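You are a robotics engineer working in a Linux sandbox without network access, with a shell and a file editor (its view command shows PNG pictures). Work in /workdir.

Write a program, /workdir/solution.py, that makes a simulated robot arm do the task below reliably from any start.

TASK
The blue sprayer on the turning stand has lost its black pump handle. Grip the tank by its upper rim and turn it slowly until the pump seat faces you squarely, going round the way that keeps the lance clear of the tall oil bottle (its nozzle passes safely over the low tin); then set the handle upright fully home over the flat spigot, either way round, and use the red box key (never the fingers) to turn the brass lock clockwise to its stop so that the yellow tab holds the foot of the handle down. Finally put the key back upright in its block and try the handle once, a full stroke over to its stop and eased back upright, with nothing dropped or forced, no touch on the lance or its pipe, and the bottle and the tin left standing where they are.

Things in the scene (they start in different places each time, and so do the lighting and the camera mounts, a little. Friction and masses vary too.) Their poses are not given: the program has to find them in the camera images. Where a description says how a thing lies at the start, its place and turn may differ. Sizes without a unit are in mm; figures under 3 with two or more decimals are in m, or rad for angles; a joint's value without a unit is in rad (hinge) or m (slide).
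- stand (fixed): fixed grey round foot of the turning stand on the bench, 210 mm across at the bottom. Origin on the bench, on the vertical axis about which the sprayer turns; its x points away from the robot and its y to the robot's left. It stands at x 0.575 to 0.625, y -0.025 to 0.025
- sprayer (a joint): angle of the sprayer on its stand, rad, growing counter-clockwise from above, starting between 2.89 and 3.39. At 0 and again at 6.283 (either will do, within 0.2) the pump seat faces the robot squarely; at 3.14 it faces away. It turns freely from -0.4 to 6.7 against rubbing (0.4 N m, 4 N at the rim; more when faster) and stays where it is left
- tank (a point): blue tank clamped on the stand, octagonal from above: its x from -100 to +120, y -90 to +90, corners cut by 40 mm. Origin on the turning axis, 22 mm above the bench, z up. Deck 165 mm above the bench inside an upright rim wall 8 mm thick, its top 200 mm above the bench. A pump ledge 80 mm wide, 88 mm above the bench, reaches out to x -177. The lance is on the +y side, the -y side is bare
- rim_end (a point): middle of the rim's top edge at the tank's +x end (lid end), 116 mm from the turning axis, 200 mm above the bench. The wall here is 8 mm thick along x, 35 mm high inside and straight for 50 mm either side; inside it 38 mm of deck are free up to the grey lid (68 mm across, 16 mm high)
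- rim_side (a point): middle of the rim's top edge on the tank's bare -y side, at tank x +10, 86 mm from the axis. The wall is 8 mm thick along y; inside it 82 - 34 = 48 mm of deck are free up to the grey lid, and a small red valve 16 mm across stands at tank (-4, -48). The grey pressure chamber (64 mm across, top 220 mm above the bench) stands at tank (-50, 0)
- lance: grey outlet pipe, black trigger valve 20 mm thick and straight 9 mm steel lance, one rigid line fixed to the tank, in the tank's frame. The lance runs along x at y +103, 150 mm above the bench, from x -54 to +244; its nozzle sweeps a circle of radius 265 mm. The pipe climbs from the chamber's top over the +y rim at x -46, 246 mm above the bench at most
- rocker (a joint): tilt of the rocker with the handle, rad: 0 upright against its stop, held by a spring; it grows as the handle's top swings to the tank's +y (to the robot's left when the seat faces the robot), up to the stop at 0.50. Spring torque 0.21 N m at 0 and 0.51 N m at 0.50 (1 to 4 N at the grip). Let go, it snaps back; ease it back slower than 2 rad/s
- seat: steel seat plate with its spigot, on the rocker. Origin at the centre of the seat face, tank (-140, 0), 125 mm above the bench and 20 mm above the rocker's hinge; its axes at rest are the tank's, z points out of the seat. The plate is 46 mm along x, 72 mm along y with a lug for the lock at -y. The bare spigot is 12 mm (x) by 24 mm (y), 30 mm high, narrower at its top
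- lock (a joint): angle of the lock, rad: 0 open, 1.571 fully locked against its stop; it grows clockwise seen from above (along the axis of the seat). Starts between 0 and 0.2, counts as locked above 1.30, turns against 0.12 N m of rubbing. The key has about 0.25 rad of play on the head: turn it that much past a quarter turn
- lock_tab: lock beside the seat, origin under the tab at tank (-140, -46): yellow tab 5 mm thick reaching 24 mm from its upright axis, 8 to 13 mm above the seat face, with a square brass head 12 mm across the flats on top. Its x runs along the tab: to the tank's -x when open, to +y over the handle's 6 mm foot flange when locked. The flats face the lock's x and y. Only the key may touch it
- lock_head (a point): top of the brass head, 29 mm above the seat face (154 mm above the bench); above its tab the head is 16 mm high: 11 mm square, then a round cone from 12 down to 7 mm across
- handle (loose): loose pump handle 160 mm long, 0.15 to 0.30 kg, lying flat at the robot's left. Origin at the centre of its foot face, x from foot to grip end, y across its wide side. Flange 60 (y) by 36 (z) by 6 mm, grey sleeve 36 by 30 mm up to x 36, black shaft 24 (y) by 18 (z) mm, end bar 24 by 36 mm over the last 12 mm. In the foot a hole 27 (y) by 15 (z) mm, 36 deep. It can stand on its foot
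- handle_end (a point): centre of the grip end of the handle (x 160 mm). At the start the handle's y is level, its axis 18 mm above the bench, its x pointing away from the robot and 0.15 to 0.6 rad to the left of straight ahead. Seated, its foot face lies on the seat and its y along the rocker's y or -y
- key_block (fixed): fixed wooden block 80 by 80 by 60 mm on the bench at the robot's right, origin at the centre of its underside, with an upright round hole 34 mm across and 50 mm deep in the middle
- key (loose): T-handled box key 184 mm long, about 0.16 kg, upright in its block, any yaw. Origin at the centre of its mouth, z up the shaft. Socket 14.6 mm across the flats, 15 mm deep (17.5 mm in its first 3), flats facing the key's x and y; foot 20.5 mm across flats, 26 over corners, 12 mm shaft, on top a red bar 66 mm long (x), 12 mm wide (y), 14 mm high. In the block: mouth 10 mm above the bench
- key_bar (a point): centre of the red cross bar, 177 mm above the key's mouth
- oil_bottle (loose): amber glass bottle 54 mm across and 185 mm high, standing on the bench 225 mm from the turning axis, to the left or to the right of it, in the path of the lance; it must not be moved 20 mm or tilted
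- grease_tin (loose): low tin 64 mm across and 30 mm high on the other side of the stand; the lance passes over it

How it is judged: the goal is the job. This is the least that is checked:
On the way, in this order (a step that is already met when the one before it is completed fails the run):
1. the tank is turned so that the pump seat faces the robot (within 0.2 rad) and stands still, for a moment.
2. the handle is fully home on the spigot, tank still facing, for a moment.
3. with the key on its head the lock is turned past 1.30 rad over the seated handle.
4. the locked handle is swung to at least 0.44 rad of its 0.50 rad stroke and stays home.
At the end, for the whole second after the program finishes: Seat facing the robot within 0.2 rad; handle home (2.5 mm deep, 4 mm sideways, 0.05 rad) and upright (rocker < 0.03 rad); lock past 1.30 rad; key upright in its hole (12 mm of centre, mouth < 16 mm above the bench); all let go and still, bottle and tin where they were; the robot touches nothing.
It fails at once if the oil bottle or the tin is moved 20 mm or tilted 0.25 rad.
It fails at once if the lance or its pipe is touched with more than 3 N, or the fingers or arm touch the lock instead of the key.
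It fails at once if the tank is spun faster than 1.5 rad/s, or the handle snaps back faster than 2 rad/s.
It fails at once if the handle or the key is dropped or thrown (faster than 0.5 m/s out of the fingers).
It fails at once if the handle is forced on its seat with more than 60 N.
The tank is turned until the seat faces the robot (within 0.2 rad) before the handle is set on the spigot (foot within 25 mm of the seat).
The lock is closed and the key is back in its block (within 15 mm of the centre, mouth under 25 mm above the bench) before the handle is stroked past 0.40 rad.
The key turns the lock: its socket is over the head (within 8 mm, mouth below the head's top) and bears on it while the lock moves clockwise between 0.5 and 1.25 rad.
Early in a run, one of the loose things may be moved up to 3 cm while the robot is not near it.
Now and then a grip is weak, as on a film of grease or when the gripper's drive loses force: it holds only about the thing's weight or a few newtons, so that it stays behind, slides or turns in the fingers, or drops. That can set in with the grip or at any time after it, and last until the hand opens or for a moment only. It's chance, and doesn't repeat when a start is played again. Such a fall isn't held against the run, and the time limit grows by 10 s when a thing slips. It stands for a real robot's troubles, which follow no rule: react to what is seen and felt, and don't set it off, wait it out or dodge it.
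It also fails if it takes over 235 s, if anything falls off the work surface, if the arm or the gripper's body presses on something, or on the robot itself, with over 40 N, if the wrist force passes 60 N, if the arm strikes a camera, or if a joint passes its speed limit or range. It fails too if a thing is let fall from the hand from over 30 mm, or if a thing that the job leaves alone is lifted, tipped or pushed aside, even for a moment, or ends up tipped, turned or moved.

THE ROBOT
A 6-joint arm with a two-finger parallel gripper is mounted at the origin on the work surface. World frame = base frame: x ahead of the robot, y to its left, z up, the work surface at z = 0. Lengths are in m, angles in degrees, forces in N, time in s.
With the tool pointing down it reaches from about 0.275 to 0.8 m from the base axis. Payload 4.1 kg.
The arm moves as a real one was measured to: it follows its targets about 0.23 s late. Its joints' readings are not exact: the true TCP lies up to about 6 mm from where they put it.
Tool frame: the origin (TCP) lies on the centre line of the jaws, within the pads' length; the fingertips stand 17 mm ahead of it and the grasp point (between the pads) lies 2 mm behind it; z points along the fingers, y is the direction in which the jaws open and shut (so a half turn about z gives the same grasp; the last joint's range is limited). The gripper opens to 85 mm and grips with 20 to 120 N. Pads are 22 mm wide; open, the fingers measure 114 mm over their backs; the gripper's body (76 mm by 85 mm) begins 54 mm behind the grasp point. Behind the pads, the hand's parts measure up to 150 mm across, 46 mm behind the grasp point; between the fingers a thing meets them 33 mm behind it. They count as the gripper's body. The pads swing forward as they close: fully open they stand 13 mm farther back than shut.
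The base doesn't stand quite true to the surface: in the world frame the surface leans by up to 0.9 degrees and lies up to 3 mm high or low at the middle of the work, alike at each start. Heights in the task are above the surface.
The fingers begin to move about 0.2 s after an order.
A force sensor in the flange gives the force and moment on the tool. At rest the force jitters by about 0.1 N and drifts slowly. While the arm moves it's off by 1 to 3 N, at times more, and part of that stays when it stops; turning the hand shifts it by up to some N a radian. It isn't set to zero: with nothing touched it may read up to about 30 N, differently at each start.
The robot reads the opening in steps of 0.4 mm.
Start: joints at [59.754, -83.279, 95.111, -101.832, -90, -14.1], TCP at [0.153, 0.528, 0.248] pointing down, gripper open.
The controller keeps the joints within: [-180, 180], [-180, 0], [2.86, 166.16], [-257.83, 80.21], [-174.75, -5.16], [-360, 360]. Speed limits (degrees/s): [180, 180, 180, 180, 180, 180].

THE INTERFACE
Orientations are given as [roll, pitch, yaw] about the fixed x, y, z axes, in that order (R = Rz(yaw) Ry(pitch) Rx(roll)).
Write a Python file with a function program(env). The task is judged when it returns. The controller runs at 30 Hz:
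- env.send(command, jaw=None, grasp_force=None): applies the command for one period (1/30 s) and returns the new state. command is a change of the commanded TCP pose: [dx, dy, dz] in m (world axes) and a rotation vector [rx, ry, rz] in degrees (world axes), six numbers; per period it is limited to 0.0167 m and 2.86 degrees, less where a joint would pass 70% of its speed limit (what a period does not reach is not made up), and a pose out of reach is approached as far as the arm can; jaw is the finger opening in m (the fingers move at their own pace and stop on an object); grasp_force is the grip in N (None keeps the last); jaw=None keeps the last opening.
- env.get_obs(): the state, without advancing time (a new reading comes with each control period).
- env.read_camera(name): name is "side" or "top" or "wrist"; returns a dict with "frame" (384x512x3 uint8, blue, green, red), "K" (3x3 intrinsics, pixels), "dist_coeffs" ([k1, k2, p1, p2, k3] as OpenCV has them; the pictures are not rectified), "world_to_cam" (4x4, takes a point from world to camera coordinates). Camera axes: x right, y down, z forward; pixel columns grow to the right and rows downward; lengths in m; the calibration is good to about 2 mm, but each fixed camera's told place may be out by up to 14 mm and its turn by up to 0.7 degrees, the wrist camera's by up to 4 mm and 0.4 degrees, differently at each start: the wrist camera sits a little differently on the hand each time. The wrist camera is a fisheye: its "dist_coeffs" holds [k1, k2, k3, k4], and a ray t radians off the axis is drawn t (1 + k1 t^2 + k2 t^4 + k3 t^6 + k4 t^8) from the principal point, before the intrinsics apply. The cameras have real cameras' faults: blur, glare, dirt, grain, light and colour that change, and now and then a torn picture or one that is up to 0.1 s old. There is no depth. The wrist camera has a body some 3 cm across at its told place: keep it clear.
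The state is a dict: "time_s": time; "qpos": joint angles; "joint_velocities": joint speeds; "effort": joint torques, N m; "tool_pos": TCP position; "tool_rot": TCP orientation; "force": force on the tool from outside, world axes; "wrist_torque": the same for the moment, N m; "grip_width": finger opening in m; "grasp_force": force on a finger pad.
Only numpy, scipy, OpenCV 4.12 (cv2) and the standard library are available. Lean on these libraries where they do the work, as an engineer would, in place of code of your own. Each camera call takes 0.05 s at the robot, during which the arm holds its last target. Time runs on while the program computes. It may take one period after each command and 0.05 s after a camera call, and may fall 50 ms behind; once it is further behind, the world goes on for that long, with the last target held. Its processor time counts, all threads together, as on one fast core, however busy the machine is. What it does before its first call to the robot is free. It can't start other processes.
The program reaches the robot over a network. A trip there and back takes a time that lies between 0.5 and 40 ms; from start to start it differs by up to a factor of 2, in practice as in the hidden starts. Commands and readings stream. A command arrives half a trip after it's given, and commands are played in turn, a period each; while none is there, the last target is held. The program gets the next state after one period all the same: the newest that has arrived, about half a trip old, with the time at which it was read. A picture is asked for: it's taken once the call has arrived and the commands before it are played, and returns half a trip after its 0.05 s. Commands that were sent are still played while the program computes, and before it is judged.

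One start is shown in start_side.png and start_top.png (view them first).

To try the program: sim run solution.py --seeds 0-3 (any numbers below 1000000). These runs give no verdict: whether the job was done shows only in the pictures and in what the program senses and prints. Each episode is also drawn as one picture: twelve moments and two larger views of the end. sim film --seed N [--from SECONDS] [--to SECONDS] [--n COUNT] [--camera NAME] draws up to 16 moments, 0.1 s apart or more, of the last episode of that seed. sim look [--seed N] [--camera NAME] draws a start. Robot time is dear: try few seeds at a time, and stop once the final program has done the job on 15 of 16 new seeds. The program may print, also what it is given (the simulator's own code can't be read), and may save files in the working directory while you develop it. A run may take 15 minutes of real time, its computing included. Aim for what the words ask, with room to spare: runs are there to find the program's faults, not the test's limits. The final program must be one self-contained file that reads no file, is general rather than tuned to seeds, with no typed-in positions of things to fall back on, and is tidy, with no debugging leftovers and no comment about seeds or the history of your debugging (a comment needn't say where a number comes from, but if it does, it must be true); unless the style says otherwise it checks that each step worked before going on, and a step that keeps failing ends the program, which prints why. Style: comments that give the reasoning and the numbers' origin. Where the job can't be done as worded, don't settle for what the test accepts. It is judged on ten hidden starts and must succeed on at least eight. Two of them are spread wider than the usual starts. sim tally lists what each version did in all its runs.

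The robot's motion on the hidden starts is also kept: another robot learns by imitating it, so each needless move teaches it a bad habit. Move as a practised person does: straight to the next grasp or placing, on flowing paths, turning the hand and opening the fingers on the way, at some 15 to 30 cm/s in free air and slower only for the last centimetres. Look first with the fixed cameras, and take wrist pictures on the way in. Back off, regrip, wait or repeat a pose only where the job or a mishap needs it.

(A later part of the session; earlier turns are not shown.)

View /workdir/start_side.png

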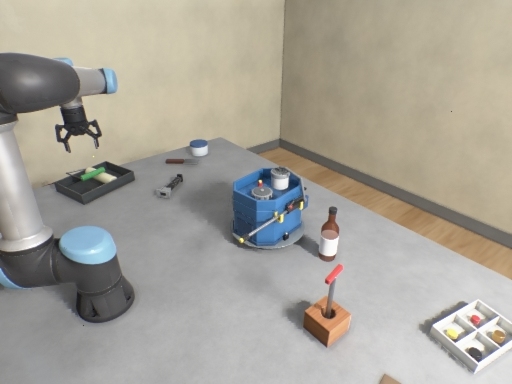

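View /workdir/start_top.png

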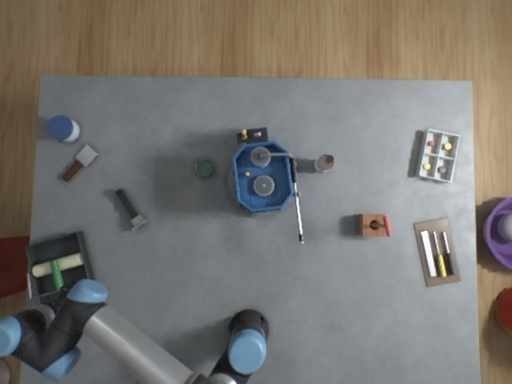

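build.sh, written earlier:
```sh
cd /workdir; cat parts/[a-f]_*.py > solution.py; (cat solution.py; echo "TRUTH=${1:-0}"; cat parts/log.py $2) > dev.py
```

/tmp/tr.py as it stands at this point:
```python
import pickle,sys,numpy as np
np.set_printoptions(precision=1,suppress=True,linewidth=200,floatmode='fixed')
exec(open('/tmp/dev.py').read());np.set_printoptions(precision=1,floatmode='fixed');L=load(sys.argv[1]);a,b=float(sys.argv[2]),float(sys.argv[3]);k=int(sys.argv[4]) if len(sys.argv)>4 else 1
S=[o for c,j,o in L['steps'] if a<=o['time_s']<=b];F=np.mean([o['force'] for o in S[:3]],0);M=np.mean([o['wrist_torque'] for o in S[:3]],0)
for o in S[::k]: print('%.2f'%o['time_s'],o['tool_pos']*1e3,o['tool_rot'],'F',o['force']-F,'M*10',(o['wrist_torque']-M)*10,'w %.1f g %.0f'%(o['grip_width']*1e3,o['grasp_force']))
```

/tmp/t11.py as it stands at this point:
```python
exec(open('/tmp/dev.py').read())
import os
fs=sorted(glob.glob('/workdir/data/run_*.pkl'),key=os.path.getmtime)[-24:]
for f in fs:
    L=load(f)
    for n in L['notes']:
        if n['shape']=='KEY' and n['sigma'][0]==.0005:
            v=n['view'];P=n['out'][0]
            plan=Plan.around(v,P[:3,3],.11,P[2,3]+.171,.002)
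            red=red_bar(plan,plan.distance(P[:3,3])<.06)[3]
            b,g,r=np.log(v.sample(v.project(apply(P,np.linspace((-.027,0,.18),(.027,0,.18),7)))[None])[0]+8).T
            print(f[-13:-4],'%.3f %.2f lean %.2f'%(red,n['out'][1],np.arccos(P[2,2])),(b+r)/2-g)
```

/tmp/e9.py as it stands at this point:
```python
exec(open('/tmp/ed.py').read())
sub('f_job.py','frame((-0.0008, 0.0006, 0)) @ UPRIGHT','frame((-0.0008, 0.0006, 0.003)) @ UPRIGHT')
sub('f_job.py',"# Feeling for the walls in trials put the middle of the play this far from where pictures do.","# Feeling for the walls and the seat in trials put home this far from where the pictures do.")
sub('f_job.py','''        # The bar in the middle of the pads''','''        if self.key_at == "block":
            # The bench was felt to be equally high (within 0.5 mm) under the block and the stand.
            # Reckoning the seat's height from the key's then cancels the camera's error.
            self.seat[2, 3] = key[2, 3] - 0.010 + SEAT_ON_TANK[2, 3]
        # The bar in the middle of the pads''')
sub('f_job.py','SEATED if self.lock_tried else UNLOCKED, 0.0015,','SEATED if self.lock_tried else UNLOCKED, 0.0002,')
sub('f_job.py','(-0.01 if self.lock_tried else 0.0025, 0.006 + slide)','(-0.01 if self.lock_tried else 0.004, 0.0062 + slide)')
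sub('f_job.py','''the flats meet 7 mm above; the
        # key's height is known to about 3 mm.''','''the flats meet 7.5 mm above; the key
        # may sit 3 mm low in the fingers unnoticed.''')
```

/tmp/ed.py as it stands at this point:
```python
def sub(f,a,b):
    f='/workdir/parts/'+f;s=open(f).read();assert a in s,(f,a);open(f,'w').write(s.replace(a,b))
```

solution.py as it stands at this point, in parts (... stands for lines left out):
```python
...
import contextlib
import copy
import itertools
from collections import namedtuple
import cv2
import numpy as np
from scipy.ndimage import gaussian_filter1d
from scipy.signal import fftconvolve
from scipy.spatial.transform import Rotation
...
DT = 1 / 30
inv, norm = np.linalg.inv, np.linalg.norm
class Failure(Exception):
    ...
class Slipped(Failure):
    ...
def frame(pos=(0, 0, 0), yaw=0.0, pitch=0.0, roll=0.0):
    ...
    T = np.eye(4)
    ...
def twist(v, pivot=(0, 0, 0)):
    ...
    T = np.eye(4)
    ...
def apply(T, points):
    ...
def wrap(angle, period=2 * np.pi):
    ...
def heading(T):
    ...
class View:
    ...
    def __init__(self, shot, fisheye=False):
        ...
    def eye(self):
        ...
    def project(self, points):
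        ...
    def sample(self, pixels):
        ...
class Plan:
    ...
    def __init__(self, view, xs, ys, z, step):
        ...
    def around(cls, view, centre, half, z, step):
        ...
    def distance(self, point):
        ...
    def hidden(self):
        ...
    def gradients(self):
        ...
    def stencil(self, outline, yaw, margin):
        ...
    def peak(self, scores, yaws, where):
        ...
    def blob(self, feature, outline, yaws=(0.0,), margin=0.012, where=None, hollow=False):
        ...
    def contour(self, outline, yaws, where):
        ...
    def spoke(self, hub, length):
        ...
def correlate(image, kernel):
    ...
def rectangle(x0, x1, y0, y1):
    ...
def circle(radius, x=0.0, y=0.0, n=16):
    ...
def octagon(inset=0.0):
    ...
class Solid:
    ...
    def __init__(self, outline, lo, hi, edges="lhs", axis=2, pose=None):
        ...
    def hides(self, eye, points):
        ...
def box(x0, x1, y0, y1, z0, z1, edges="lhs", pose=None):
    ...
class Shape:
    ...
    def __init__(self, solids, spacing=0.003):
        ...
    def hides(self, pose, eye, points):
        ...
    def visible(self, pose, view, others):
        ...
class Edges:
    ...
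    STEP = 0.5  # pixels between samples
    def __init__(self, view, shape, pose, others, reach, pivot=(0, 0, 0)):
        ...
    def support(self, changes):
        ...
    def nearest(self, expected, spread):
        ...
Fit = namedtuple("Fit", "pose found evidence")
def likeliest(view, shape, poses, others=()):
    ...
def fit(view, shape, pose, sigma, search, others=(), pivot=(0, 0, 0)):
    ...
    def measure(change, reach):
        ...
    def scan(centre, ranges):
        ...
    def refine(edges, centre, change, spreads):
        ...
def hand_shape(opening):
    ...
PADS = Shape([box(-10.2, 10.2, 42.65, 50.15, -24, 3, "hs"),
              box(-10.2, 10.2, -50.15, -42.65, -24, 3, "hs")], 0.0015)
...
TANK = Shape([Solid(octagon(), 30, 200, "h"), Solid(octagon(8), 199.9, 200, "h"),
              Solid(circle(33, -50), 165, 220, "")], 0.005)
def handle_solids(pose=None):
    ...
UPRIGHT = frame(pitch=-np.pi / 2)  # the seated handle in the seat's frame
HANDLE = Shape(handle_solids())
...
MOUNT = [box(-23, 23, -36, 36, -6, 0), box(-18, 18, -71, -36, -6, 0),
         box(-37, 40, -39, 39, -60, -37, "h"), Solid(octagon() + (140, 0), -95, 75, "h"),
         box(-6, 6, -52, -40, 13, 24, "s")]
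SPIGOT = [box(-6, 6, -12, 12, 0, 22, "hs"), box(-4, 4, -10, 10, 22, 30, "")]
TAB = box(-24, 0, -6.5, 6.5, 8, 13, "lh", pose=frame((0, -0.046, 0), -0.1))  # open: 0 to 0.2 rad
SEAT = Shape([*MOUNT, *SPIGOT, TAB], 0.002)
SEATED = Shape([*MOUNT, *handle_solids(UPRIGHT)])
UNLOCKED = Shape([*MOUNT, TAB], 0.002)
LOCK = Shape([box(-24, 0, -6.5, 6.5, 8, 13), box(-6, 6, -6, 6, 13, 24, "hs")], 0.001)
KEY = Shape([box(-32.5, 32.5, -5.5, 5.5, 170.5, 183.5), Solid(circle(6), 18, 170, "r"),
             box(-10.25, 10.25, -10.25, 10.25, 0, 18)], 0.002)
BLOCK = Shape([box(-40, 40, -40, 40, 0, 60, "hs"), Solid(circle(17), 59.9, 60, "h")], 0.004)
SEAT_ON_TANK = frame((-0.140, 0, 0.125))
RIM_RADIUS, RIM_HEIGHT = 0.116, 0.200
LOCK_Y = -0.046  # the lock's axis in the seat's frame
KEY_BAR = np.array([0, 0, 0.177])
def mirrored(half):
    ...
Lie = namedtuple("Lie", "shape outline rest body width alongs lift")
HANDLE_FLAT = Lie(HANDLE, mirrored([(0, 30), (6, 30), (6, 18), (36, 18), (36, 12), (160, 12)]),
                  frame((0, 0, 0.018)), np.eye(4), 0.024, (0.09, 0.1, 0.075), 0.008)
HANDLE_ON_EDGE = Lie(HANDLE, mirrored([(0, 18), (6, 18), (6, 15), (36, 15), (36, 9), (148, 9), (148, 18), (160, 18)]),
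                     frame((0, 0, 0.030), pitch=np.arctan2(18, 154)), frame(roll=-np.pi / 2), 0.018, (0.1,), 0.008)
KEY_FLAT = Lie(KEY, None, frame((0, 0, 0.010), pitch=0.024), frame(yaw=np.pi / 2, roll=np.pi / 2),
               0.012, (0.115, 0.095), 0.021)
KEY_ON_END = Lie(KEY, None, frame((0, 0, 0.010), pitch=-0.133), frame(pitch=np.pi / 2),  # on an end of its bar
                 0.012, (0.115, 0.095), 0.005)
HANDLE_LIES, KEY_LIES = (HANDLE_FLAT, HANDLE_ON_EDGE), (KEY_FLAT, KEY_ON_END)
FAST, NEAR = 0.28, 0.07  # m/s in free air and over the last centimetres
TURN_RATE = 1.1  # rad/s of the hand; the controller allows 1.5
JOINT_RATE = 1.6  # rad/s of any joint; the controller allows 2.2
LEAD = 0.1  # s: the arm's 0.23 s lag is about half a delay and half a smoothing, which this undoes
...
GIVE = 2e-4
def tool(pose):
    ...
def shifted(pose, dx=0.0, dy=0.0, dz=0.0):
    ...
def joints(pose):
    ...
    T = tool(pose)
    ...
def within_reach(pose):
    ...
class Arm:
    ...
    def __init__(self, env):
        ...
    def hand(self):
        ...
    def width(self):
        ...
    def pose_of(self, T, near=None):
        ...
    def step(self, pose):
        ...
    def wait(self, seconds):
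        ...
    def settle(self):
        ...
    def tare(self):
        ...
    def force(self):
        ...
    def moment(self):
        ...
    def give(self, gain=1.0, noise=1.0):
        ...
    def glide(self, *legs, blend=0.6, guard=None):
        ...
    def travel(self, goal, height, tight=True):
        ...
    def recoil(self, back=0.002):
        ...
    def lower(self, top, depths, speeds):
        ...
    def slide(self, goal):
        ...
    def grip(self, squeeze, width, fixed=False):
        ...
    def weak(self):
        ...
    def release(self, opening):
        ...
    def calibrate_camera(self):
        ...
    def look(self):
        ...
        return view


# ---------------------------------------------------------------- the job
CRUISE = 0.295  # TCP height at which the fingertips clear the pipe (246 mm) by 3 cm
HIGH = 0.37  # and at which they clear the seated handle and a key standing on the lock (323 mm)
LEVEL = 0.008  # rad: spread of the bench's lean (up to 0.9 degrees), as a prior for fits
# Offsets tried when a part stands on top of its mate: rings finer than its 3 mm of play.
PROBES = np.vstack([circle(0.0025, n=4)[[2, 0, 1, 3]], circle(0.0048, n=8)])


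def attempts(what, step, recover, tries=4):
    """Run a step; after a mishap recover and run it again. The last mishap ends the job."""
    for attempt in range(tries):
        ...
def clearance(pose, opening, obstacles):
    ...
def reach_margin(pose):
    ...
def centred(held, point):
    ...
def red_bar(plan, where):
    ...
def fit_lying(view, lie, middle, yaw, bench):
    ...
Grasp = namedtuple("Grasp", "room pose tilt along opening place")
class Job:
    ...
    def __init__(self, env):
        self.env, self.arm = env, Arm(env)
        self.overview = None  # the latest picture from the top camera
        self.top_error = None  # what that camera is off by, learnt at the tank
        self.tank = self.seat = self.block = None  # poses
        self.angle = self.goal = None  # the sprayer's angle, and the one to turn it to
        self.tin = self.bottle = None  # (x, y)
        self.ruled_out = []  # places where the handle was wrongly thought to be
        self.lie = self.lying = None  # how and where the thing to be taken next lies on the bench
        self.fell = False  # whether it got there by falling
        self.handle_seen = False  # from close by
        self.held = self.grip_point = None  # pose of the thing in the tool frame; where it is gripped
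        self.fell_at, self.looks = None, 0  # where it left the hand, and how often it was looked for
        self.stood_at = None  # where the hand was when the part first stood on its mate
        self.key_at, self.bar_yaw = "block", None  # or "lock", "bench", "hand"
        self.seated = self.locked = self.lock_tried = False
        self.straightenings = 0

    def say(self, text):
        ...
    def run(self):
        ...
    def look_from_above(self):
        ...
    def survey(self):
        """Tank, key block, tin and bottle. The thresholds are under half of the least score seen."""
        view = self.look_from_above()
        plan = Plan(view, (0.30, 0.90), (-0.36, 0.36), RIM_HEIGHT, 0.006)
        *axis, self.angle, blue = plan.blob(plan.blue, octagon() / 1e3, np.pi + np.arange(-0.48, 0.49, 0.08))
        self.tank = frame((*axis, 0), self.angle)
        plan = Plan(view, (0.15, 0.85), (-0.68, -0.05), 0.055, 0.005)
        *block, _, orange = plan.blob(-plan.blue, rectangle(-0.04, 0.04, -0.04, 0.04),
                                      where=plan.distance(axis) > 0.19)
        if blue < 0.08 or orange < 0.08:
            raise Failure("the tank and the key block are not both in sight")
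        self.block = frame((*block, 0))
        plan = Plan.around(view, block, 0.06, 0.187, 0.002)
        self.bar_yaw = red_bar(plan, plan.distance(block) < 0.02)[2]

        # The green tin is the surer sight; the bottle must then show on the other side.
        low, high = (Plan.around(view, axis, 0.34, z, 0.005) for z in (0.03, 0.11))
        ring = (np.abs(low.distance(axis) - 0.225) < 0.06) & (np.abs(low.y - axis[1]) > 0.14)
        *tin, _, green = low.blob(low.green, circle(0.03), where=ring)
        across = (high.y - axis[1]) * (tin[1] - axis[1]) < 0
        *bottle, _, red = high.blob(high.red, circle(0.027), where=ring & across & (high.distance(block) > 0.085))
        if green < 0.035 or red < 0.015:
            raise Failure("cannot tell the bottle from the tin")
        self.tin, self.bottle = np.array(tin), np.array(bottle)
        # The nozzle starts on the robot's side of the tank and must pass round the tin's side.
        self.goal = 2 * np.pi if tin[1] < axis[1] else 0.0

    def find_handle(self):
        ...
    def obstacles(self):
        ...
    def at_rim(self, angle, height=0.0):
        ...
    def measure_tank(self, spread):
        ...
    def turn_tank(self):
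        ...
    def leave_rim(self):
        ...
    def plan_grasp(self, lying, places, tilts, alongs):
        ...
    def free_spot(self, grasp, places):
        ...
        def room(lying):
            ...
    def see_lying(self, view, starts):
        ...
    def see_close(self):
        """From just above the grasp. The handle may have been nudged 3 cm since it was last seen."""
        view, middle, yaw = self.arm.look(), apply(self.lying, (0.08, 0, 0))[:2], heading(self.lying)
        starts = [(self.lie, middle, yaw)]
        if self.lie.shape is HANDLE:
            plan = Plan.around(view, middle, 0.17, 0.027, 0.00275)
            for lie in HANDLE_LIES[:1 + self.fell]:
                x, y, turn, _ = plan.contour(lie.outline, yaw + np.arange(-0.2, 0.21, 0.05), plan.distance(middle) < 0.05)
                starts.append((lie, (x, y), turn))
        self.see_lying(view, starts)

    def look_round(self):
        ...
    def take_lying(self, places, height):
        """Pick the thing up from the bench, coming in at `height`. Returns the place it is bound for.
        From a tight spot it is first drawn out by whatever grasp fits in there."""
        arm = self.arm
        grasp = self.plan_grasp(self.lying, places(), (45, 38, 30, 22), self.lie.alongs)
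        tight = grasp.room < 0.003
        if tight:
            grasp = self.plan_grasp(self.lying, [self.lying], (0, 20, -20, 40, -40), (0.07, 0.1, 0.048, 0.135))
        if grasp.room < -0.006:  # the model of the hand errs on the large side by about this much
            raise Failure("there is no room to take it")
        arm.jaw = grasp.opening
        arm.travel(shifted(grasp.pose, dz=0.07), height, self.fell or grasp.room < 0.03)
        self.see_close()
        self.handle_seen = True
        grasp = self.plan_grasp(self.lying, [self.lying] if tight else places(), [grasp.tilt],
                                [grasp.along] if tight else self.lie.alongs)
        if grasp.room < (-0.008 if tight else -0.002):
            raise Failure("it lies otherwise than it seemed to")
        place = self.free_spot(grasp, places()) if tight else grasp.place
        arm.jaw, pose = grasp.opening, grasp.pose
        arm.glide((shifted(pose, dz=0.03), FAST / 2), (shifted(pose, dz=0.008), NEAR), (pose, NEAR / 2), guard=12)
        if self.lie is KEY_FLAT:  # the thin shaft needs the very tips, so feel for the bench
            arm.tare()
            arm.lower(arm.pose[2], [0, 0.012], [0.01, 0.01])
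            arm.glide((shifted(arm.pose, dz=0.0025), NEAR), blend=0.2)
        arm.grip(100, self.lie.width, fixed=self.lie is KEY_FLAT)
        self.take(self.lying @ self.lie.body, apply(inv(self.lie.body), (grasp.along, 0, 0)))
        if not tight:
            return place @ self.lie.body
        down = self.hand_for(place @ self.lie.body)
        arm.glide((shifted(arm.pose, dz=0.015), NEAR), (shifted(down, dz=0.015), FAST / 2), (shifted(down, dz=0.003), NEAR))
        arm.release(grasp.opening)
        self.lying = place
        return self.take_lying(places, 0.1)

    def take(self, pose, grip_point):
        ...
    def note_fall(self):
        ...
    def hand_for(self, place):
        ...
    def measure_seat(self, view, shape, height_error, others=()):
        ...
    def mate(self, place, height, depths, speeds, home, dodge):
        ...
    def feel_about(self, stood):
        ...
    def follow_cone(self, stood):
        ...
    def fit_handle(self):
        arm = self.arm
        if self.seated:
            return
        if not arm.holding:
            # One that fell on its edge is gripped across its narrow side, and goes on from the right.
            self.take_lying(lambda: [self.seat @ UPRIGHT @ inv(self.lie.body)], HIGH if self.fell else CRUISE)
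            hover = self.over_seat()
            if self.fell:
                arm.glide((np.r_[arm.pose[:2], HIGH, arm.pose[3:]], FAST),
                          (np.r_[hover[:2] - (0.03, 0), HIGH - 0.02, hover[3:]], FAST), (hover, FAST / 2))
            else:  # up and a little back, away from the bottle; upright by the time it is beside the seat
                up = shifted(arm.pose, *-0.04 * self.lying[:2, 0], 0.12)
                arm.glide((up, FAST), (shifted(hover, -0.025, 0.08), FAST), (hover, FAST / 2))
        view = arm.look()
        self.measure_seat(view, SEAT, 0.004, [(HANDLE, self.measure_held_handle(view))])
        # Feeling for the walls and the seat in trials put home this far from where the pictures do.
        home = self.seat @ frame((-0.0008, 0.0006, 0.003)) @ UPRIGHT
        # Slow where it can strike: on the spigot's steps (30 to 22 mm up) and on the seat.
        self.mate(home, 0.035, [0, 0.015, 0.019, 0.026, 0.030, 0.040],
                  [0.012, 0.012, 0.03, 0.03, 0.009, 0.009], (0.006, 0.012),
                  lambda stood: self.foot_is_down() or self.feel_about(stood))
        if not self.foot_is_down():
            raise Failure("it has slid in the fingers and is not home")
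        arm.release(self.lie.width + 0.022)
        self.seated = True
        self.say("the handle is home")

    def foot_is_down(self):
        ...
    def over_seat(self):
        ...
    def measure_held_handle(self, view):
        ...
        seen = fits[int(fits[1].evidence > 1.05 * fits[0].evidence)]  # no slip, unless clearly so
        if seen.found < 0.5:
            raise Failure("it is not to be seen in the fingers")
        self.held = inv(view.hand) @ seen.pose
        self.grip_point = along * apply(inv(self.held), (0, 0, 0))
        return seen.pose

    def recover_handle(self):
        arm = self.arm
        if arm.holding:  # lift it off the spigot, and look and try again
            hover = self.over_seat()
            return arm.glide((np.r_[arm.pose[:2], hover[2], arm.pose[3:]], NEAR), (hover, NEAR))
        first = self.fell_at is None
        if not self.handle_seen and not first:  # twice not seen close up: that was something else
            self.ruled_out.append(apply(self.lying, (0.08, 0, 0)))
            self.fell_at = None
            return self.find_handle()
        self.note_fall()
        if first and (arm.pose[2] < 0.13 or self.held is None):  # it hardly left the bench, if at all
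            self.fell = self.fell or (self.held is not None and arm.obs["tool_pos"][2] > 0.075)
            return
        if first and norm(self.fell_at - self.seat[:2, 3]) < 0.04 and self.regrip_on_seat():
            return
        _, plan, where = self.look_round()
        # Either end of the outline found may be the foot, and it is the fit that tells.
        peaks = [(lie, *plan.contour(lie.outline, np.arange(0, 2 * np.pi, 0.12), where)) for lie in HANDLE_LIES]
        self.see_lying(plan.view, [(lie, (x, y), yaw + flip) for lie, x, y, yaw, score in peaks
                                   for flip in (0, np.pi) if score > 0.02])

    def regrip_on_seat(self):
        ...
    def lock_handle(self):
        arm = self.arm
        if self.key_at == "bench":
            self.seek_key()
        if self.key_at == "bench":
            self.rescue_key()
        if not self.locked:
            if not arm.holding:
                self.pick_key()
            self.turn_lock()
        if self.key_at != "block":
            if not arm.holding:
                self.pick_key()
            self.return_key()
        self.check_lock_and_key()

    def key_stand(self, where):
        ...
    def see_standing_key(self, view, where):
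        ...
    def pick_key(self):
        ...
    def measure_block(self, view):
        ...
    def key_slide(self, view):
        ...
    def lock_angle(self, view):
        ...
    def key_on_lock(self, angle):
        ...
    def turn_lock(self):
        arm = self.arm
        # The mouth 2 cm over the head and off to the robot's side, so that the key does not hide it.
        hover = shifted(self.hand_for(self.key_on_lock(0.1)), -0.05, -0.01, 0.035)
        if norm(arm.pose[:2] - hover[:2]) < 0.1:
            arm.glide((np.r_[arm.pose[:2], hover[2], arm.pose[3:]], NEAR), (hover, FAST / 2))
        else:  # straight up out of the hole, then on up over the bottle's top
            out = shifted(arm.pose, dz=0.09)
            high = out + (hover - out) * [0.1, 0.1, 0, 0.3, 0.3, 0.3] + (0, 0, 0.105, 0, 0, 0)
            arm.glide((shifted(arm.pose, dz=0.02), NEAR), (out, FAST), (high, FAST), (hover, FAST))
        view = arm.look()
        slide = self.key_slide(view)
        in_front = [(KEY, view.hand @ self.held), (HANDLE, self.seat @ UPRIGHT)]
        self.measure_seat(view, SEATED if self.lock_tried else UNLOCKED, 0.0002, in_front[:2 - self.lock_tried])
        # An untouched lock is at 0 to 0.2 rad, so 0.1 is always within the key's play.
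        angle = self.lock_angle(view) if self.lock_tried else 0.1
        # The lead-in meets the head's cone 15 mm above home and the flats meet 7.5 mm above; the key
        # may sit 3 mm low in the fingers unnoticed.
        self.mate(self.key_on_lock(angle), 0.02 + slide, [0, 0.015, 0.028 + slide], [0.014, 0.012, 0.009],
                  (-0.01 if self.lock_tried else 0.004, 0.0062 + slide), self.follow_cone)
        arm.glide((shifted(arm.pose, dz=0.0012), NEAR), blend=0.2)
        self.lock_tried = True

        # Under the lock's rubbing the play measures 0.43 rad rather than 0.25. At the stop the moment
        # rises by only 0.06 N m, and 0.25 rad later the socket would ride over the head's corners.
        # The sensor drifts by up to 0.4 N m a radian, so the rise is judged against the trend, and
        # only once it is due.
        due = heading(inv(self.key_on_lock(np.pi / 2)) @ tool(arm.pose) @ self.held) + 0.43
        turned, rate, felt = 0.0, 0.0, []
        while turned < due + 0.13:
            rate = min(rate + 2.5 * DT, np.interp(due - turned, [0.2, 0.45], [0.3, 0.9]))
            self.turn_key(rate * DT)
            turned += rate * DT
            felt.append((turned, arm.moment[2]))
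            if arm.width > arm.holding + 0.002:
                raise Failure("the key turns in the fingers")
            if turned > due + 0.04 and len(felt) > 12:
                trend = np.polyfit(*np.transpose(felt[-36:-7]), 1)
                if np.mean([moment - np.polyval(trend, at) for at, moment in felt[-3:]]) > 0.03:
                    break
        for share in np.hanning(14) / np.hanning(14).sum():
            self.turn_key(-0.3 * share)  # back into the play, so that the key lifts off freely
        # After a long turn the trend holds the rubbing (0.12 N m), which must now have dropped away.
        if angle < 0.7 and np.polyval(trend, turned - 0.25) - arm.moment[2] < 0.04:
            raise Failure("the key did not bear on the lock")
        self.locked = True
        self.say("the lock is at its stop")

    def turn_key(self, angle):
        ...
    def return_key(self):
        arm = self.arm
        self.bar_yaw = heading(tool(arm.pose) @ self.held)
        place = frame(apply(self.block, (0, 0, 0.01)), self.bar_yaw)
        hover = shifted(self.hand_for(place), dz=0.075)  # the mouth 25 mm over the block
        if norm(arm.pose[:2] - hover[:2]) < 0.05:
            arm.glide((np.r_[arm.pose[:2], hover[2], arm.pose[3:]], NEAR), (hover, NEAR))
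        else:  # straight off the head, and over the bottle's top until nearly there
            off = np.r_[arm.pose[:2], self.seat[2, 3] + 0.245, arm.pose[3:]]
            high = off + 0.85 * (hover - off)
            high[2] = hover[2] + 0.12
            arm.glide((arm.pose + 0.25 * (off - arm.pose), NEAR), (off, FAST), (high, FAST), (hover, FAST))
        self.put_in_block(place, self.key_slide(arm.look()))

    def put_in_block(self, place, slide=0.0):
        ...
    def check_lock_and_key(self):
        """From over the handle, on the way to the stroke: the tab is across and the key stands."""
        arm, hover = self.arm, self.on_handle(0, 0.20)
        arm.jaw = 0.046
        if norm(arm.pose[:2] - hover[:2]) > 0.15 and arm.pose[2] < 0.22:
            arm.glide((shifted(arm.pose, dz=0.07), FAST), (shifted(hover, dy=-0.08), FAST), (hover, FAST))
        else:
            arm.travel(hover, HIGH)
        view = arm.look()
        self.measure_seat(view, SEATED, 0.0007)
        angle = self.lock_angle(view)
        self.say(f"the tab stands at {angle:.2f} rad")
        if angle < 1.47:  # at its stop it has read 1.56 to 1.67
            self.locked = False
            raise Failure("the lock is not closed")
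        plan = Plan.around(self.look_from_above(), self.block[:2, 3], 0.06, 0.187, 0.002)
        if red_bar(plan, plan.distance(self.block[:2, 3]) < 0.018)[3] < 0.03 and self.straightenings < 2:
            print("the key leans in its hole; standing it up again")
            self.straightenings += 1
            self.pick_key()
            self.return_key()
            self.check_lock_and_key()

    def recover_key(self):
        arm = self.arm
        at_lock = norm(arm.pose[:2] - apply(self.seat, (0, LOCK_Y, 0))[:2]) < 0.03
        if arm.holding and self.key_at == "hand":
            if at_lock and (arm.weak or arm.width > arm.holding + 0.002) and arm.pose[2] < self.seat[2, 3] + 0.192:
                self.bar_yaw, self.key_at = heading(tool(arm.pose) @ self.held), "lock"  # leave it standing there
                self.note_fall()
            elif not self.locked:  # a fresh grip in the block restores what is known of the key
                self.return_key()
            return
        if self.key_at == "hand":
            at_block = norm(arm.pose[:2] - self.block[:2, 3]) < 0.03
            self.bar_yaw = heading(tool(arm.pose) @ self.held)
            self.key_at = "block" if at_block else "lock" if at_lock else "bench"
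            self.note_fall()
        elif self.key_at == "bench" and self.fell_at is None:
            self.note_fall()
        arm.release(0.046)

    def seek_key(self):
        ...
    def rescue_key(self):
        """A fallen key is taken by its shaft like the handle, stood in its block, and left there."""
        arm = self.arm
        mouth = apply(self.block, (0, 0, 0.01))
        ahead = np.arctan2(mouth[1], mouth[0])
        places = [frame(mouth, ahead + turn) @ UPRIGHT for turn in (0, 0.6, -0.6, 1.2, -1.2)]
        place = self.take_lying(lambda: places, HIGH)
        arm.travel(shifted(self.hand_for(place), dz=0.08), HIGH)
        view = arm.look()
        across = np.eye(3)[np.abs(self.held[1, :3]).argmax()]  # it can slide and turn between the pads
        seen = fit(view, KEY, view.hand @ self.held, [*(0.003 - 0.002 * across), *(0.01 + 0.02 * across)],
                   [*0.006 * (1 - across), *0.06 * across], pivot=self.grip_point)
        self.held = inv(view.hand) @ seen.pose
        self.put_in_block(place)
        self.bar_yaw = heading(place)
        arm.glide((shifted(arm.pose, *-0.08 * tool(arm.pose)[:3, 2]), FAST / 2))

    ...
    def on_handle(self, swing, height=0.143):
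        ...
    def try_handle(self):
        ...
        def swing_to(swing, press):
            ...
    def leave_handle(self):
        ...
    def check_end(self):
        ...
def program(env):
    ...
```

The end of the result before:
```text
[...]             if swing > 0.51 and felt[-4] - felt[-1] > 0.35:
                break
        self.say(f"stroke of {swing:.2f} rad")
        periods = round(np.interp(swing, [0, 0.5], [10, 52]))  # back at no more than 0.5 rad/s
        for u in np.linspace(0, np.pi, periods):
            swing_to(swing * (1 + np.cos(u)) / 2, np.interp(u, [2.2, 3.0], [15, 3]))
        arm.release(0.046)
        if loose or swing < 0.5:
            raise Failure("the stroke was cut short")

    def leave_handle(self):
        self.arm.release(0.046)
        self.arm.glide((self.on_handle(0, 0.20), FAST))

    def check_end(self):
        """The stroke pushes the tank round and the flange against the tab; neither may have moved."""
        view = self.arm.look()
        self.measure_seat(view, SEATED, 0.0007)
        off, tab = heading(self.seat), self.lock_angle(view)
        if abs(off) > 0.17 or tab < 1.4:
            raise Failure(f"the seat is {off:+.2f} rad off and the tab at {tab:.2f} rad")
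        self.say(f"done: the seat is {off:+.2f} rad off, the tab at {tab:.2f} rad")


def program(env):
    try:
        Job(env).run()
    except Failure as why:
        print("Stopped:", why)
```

```bash
cd /workdir && cat > /tmp/t15.py <<'E'
exec(open('/tmp/dev.py').read())
import os
for f in sorted(glob.glob('/workdir/data/run_*.pkl'),key=os.path.getmtime)[-26:]:
    L=load(f);N=L['notes']
    for i,n in enumerate(N):
        if n['shape']=='SEATED' and n['sigma'][2]==.0007 and n['shot']+1<len(L['shots']) and L['shots'][n['shot']+1][0]=='top':
            J=Job.__new__(Job);b=[m for m in N[:i] if m['shape']=='BLOCK'][-1]['out'][0];J.block=frame(apply(b,(0,0,.06))-(0,0,.06),heading(b))
            k=J.see_standing_key(n['view'],'block')
            plan=Plan.around(n['view'],J.block[:2,3],.06,.185,.002)
            print(f[-13:-4],J.block[:2,3]*1e3,None if k is None else '%.3f'%np.arccos(k[2,2]),'%.3f'%red_bar(plan,plan.distance(J.block[:2,3])<.018)[3])
L=load(219815655);print([o['tool_rot'] for c,j,o in L['steps'] if 34<o['time_s']<34.1])
E
python3 /tmp/t15.py
```

```text
219311119 [ 521.52 -326.89] 0.078 0.226
219323072 [ 432.72 -344.22] 0.037 0.231
219515433 [ 351.59 -299.74] 0.052 0.250
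219807156 [ 426.49 -473.6 ] 0.061 0.176
219815655 [ 351.62 -299.66] 0.052 0.242
219914220 [ 431.32 -387.22] 0.038 0.223
220182770 [ 367.06 -378.49] 0.122 0.186
220186330 [ 416.76 -485.56] 0.383 0.015
220186330 [ 416.83 -484.46] 0.059 0.110
220200069 [ 495.8  -414.62] 0.052 0.120
220414295 [ 465.49 -318.45] 0.069 0.120
220416141 [ 479.62 -455.61] 0.163 0.176
220457353 [ 404.1  -446.52] 0.078 0.275
220953022 [ 510.51 -334.98] 0.050 0.235
220955160 [ 426.61 -339.12] 0.040 0.231
220955876 [ 477.85 -316.55] 0.083 0.215
220959011 [ 496.19 -347.91] 0.064 0.196
221073000 [ 372.1  -387.45] 0.048 0.251
221083360 [ 499.81 -299.76] None 0.087
221087147 [ 533.63 -266.48] 0.053 0.253
221163750 [ 385.65 -382.7 ] 0.041 0.222
[array([179.55,  68.82, -90.15]), array([179.55,  68.82, -90.14]), array([179.54,  68.82, -90.15])]
```

```bash
cd /workdir && cat > /tmp/e11.py <<'E'
exec(open('/tmp/ed.py').read())
def between(f,a,b):
    s=open('/workdir/parts/'+f).read(); i=s.index(a); return s[i:s.index(b,i)]
sub('f_job.py',between('f_job.py','        plan = Plan.around(self.look_from_above(), self.block','    def recover_key'),'''        # The bar must show over the hole. Each camera can have it hidden, so either one will do.
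        hole = self.block[:2, 3]
        plans = [Plan.around(picture, hole, 0.06, 0.187, 0.002) for picture in (view, self.look_from_above())]
        if max(red_bar(plan, plan.distance(hole) < 0.018)[3] for plan in plans) < 0.04:
            self.locked, self.key_at = True, "leaning"
            raise Failure("the key leans in its hole")

''') if False else None
sub('f_job.py',between('f_job.py','        plan = Plan.around(self.look_from_above(), self.block','    def recover_key'),'''        # The bar must show over the hole. Each camera can have it hidden, so either one will do.
        hole = self.block[:2, 3]
        plans = [Plan.around(picture, hole, 0.06, 0.187, 0.002) for picture in (view, self.look_from_above())]
        self.key_leans = max(red_bar(plan, plan.distance(hole) < 0.018)[3] for plan in plans) < 0.04
        if self.key_leans:
            raise Failure("the key leans in its hole")

''')
sub('f_job.py','self.lock_tried = False\n        self.straightenings = 0','self.lock_tried = self.key_leans = False')
sub('f_job.py','''        if self.key_at == "bench":
            self.seek_key()
''','''        if self.key_at == "bench" and not arm.holding:
            self.seek_key()
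''')
sub('f_job.py','        if self.key_at != "block":\n','        if self.key_at != "block" or self.key_leans:\n')
sub('f_job.py','''        mouth = apply(self.block, (0, 0, 0.01))
        ahead = np.arctan2(mouth[1], mouth[0])
        places = [frame(mouth, ahead + turn) @ UPRIGHT for turn in (0, 0.6, -0.6, 1.2, -1.2)]
        place = self.take_lying(lambda: places, HIGH)
''','''        if not arm.holding:
            mouth = self.key_stand("block")
            ahead = np.arctan2(mouth[1], mouth[0])
            places = [frame(mouth, ahead + turn) @ UPRIGHT for turn in (0, 0.6, -0.6, 1.2, -1.2)]
            self.key_place = self.take_lying(lambda: places, HIGH)
        place = self.key_place
''')
sub('f_job.py','''# or "lock", "bench", "hand"
''','''# or "lock", "bench", "hand"
        self.key_place = None  # how a fallen key is to stand in the block
''')
sub('f_job.py','''        if arm.holding and self.key_at == "hand":
            if at_lock''','''        if arm.holding and self.key_at == "bench":  # taken from there, and not yet in the block
            return
        if arm.holding:
            if at_lock''')
sub('f_job.py','''    def recover_key(self):
''','''    def recover_key(self):
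        """Work out where the key is now; lock_handle() carries on from there."""
''')
sub('f_job.py','''    def recover_handle(self):
''','''    def recover_handle(self):
        """Work out where the handle is now; fit_handle() carries on from there."""
''')
sub('f_job.py','place = frame(apply(self.block, (0, 0, 0.01)), self.bar_yaw)','place = frame(self.key_stand("block"), self.bar_yaw)')
sub('f_job.py','''        at_lock = norm(arm.pose[:2] - apply(self.seat, (0, LOCK_Y, 0))[:2]) < 0.03''','''        at_lock = norm(arm.pose[:2] - self.key_stand("lock")[:2]) < 0.03''')
sub('f_job.py','''            for lie in HANDLE_LIES[:1 + self.fell]:
                x, y, turn, _ = plan.contour(lie.outline, yaw + np.arange(-0.2, 0.21, 0.05), plan.distance(middle) < 0.05)
''','''            yaws, near = yaw + np.arange(-0.2, 0.21, 0.05), plan.distance(middle) < 0.05
            for lie in HANDLE_LIES if self.fell else (HANDLE_FLAT,):
                x, y, turn, _ = plan.contour(lie.outline, yaws, near)
''')
sub('f_job.py','''(shifted(down, dz=0.015), FAST / 2), (shifted(down, dz=0.003), NEAR))''','''(shifted(down, dz=0.015), FAST / 2),
                  (shifted(down, dz=0.002), NEAR))''')
sub('f_job.py','''        in_front = [(KEY, view.hand @ self.held), (HANDLE, self.seat @ UPRIGHT)]
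        self.measure_seat(view, SEATED if self.lock_tried else UNLOCKED, 0.0002, in_front[:2 - self.lock_tried])
        # An untouched lock is at 0 to 0.2 rad, so 0.1 is always within the key's play.
        angle = self.lock_angle(view) if self.lock_tried else 0.1
''','''        key = (KEY, view.hand @ self.held)
        if self.lock_tried:
            self.measure_seat(view, SEATED, 0.0002, [key])
            angle = self.lock_angle(view)
        else:  # an untouched lock is at 0 to 0.2 rad, so 0.1 is always within the key's play
            self.measure_seat(view, UNLOCKED, 0.0002, [key, (HANDLE, self.seat @ UPRIGHT)])
            angle = 0.1
''')
sub('f_job.py','turned, rate, felt = 0.0, 0.0, []','turned, rate, felt, trend = 0.0, 0.0, [], None')
sub('f_job.py',"""The thresholds are under half of the least score seen.""","""The thresholds lie well below any true score seen.""")
sub('f_job.py','# Offsets tried when a part stands on top of its mate: rings finer than its 3 mm of play.','# Offsets tried when a part stands on top of its mate: two rings, spaced about like its 3 mm of play.')
E
python3 /tmp/e11.py; sh build.sh; awk 'length>120{print FILENAME": "FNR": "length}' solution.py; python3 -c "import ast;ast.parse(open('solution.py').read())"; grep -n -i "seed\|LOG\b\|debug" solution.py | grep -v "np.log\|self.log\|# Log"; sim run solution.py --seeds 100-107 > /tmp/f1.txt; grep -v "printed\|drawn" /tmp/f1.txt | sed 's/(forces.*limit)//'
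```

```text
seed 100: ran (60.58 s, 0.57 s of it while the program computed)
  peaks : {'wrist_N': 33.24, 'joint_speed': 0.49}
     10.5 s  the seat faces the robot, -0.00 rad off
    fitting the handle: it slipped out of the fingers; trying again
     28.4 s  the handle is home
     43.3 s  the lock is at its stop
     49.5 s  the key is in its block
     52.3 s  the tab stands at 1.62 rad
     56.2 s  stroke of 0.52 rad
     59.2 s  done: the seat is -0.00 rad off, the tab at 1.60 rad
seed 101: ran (55.88 s, 0.33 s of it while the program computed)
  peaks : {'wrist_N': 21.09, 'joint_speed': 0.5}
     10.9 s  the seat faces the robot, -0.00 rad off
     23.6 s  the handle is home
     38.7 s  the lock is at its stop
     44.9 s  the key is in its block
     47.6 s  the tab stands at 1.60 rad
     51.5 s  stroke of 0.52 rad
     54.5 s  done: the seat is +0.00 rad off, the tab at 1.59 rad
seed 102: ran (59.97 s, 0.53 s of it while the program computed)
  peaks : {'wrist_N': 22.2, 'joint_speed': 0.51}
     10.5 s  the seat faces the robot, +0.00 rad off
     23.3 s  the handle is home
    locking the handle: it slipped out of the fingers; trying again
     42.4 s  the lock is at its stop
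     48.8 s  the key is in its block
     51.7 s  the tab stands at 1.58 rad
     55.6 s  stroke of 0.52 rad
     58.6 s  done: the seat is -0.00 rad off, the tab at 1.60 rad
seed 103: ran (59.97 s, 0.5 s of it while the program computed)
  peaks : {'wrist_N': 22.2, 'joint_speed': 0.5}
     11.5 s  the seat faces the robot, -0.00 rad off
    fitting the handle: it slipped out of the fingers; trying again
     29.3 s  the handle is home
     44.0 s  the lock is at its stop
     49.7 s  the key is in its block
     51.7 s  the tab stands at 1.58 rad
     55.6 s  stroke of 0.52 rad
     58.6 s  done: the seat is +0.01 rad off, the tab at 1.60 rad
seed 104: ran (56.11 s, 0.42 s of it while the program computed)
  peaks : {'wrist_N': 22.45, 'joint_speed': 0.46}
     11.1 s  the seat faces the robot, -0.00 rad off
     24.1 s  the handle is home
     38.7 s  the lock is at its stop
     45.1 s  the key is in its block
     47.9 s  the tab stands at 1.63 rad
     51.7 s  stroke of 0.52 rad
     54.8 s  done: the seat is +0.00 rad off, the tab at 1.60 rad
seed 105: ran (55.08 s, 0.17 s of it while the program computed)
  peaks : {'wrist_N': 22.45, 'joint_speed': 0.42}
     11.0 s  the seat faces the robot, -0.01 rad off
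     24.7 s  the handle is home
     39.0 s  the lock is at its stop
     44.7 s  the key is in its block
     46.8 s  the tab stands at 1.65 rad
     50.7 s  stroke of 0.52 rad
     53.7 s  done: the seat is +0.00 rad off, the tab at 1.62 rad
seed 106: ran (54.2 s, 0.38 s of it while the program computed)
  peaks : {'wrist_N': 21.5, 'joint_speed': 0.47}
     11.1 s  the seat faces the robot, +0.00 rad off
     24.1 s  the handle is home
     38.6 s  the lock is at its stop
     44.0 s  the key is in its block
     45.9 s  the tab stands at 1.60 rad
     49.9 s  stroke of 0.53 rad
     52.9 s  done: the seat is +0.02 rad off, the tab at 1.67 rad
seed 107: ran (53.59 s, 0.17 s of it while the program computed)
  peaks : {'wrist_N': 22.03, 'joint_speed': 0.48}
     11.0 s  the seat faces the robot, -0.00 rad off
     23.3 s  the handle is home
     38.2 s  the lock is at its stop
     43.6 s  the key is in its block
     45.3 s  the tab stands at 1.70 rad
     49.2 s  stroke of 0.52 rad
     52.2 s  done: the seat is +0.02 rad off, the tab at 1.74 rad
8 run
```

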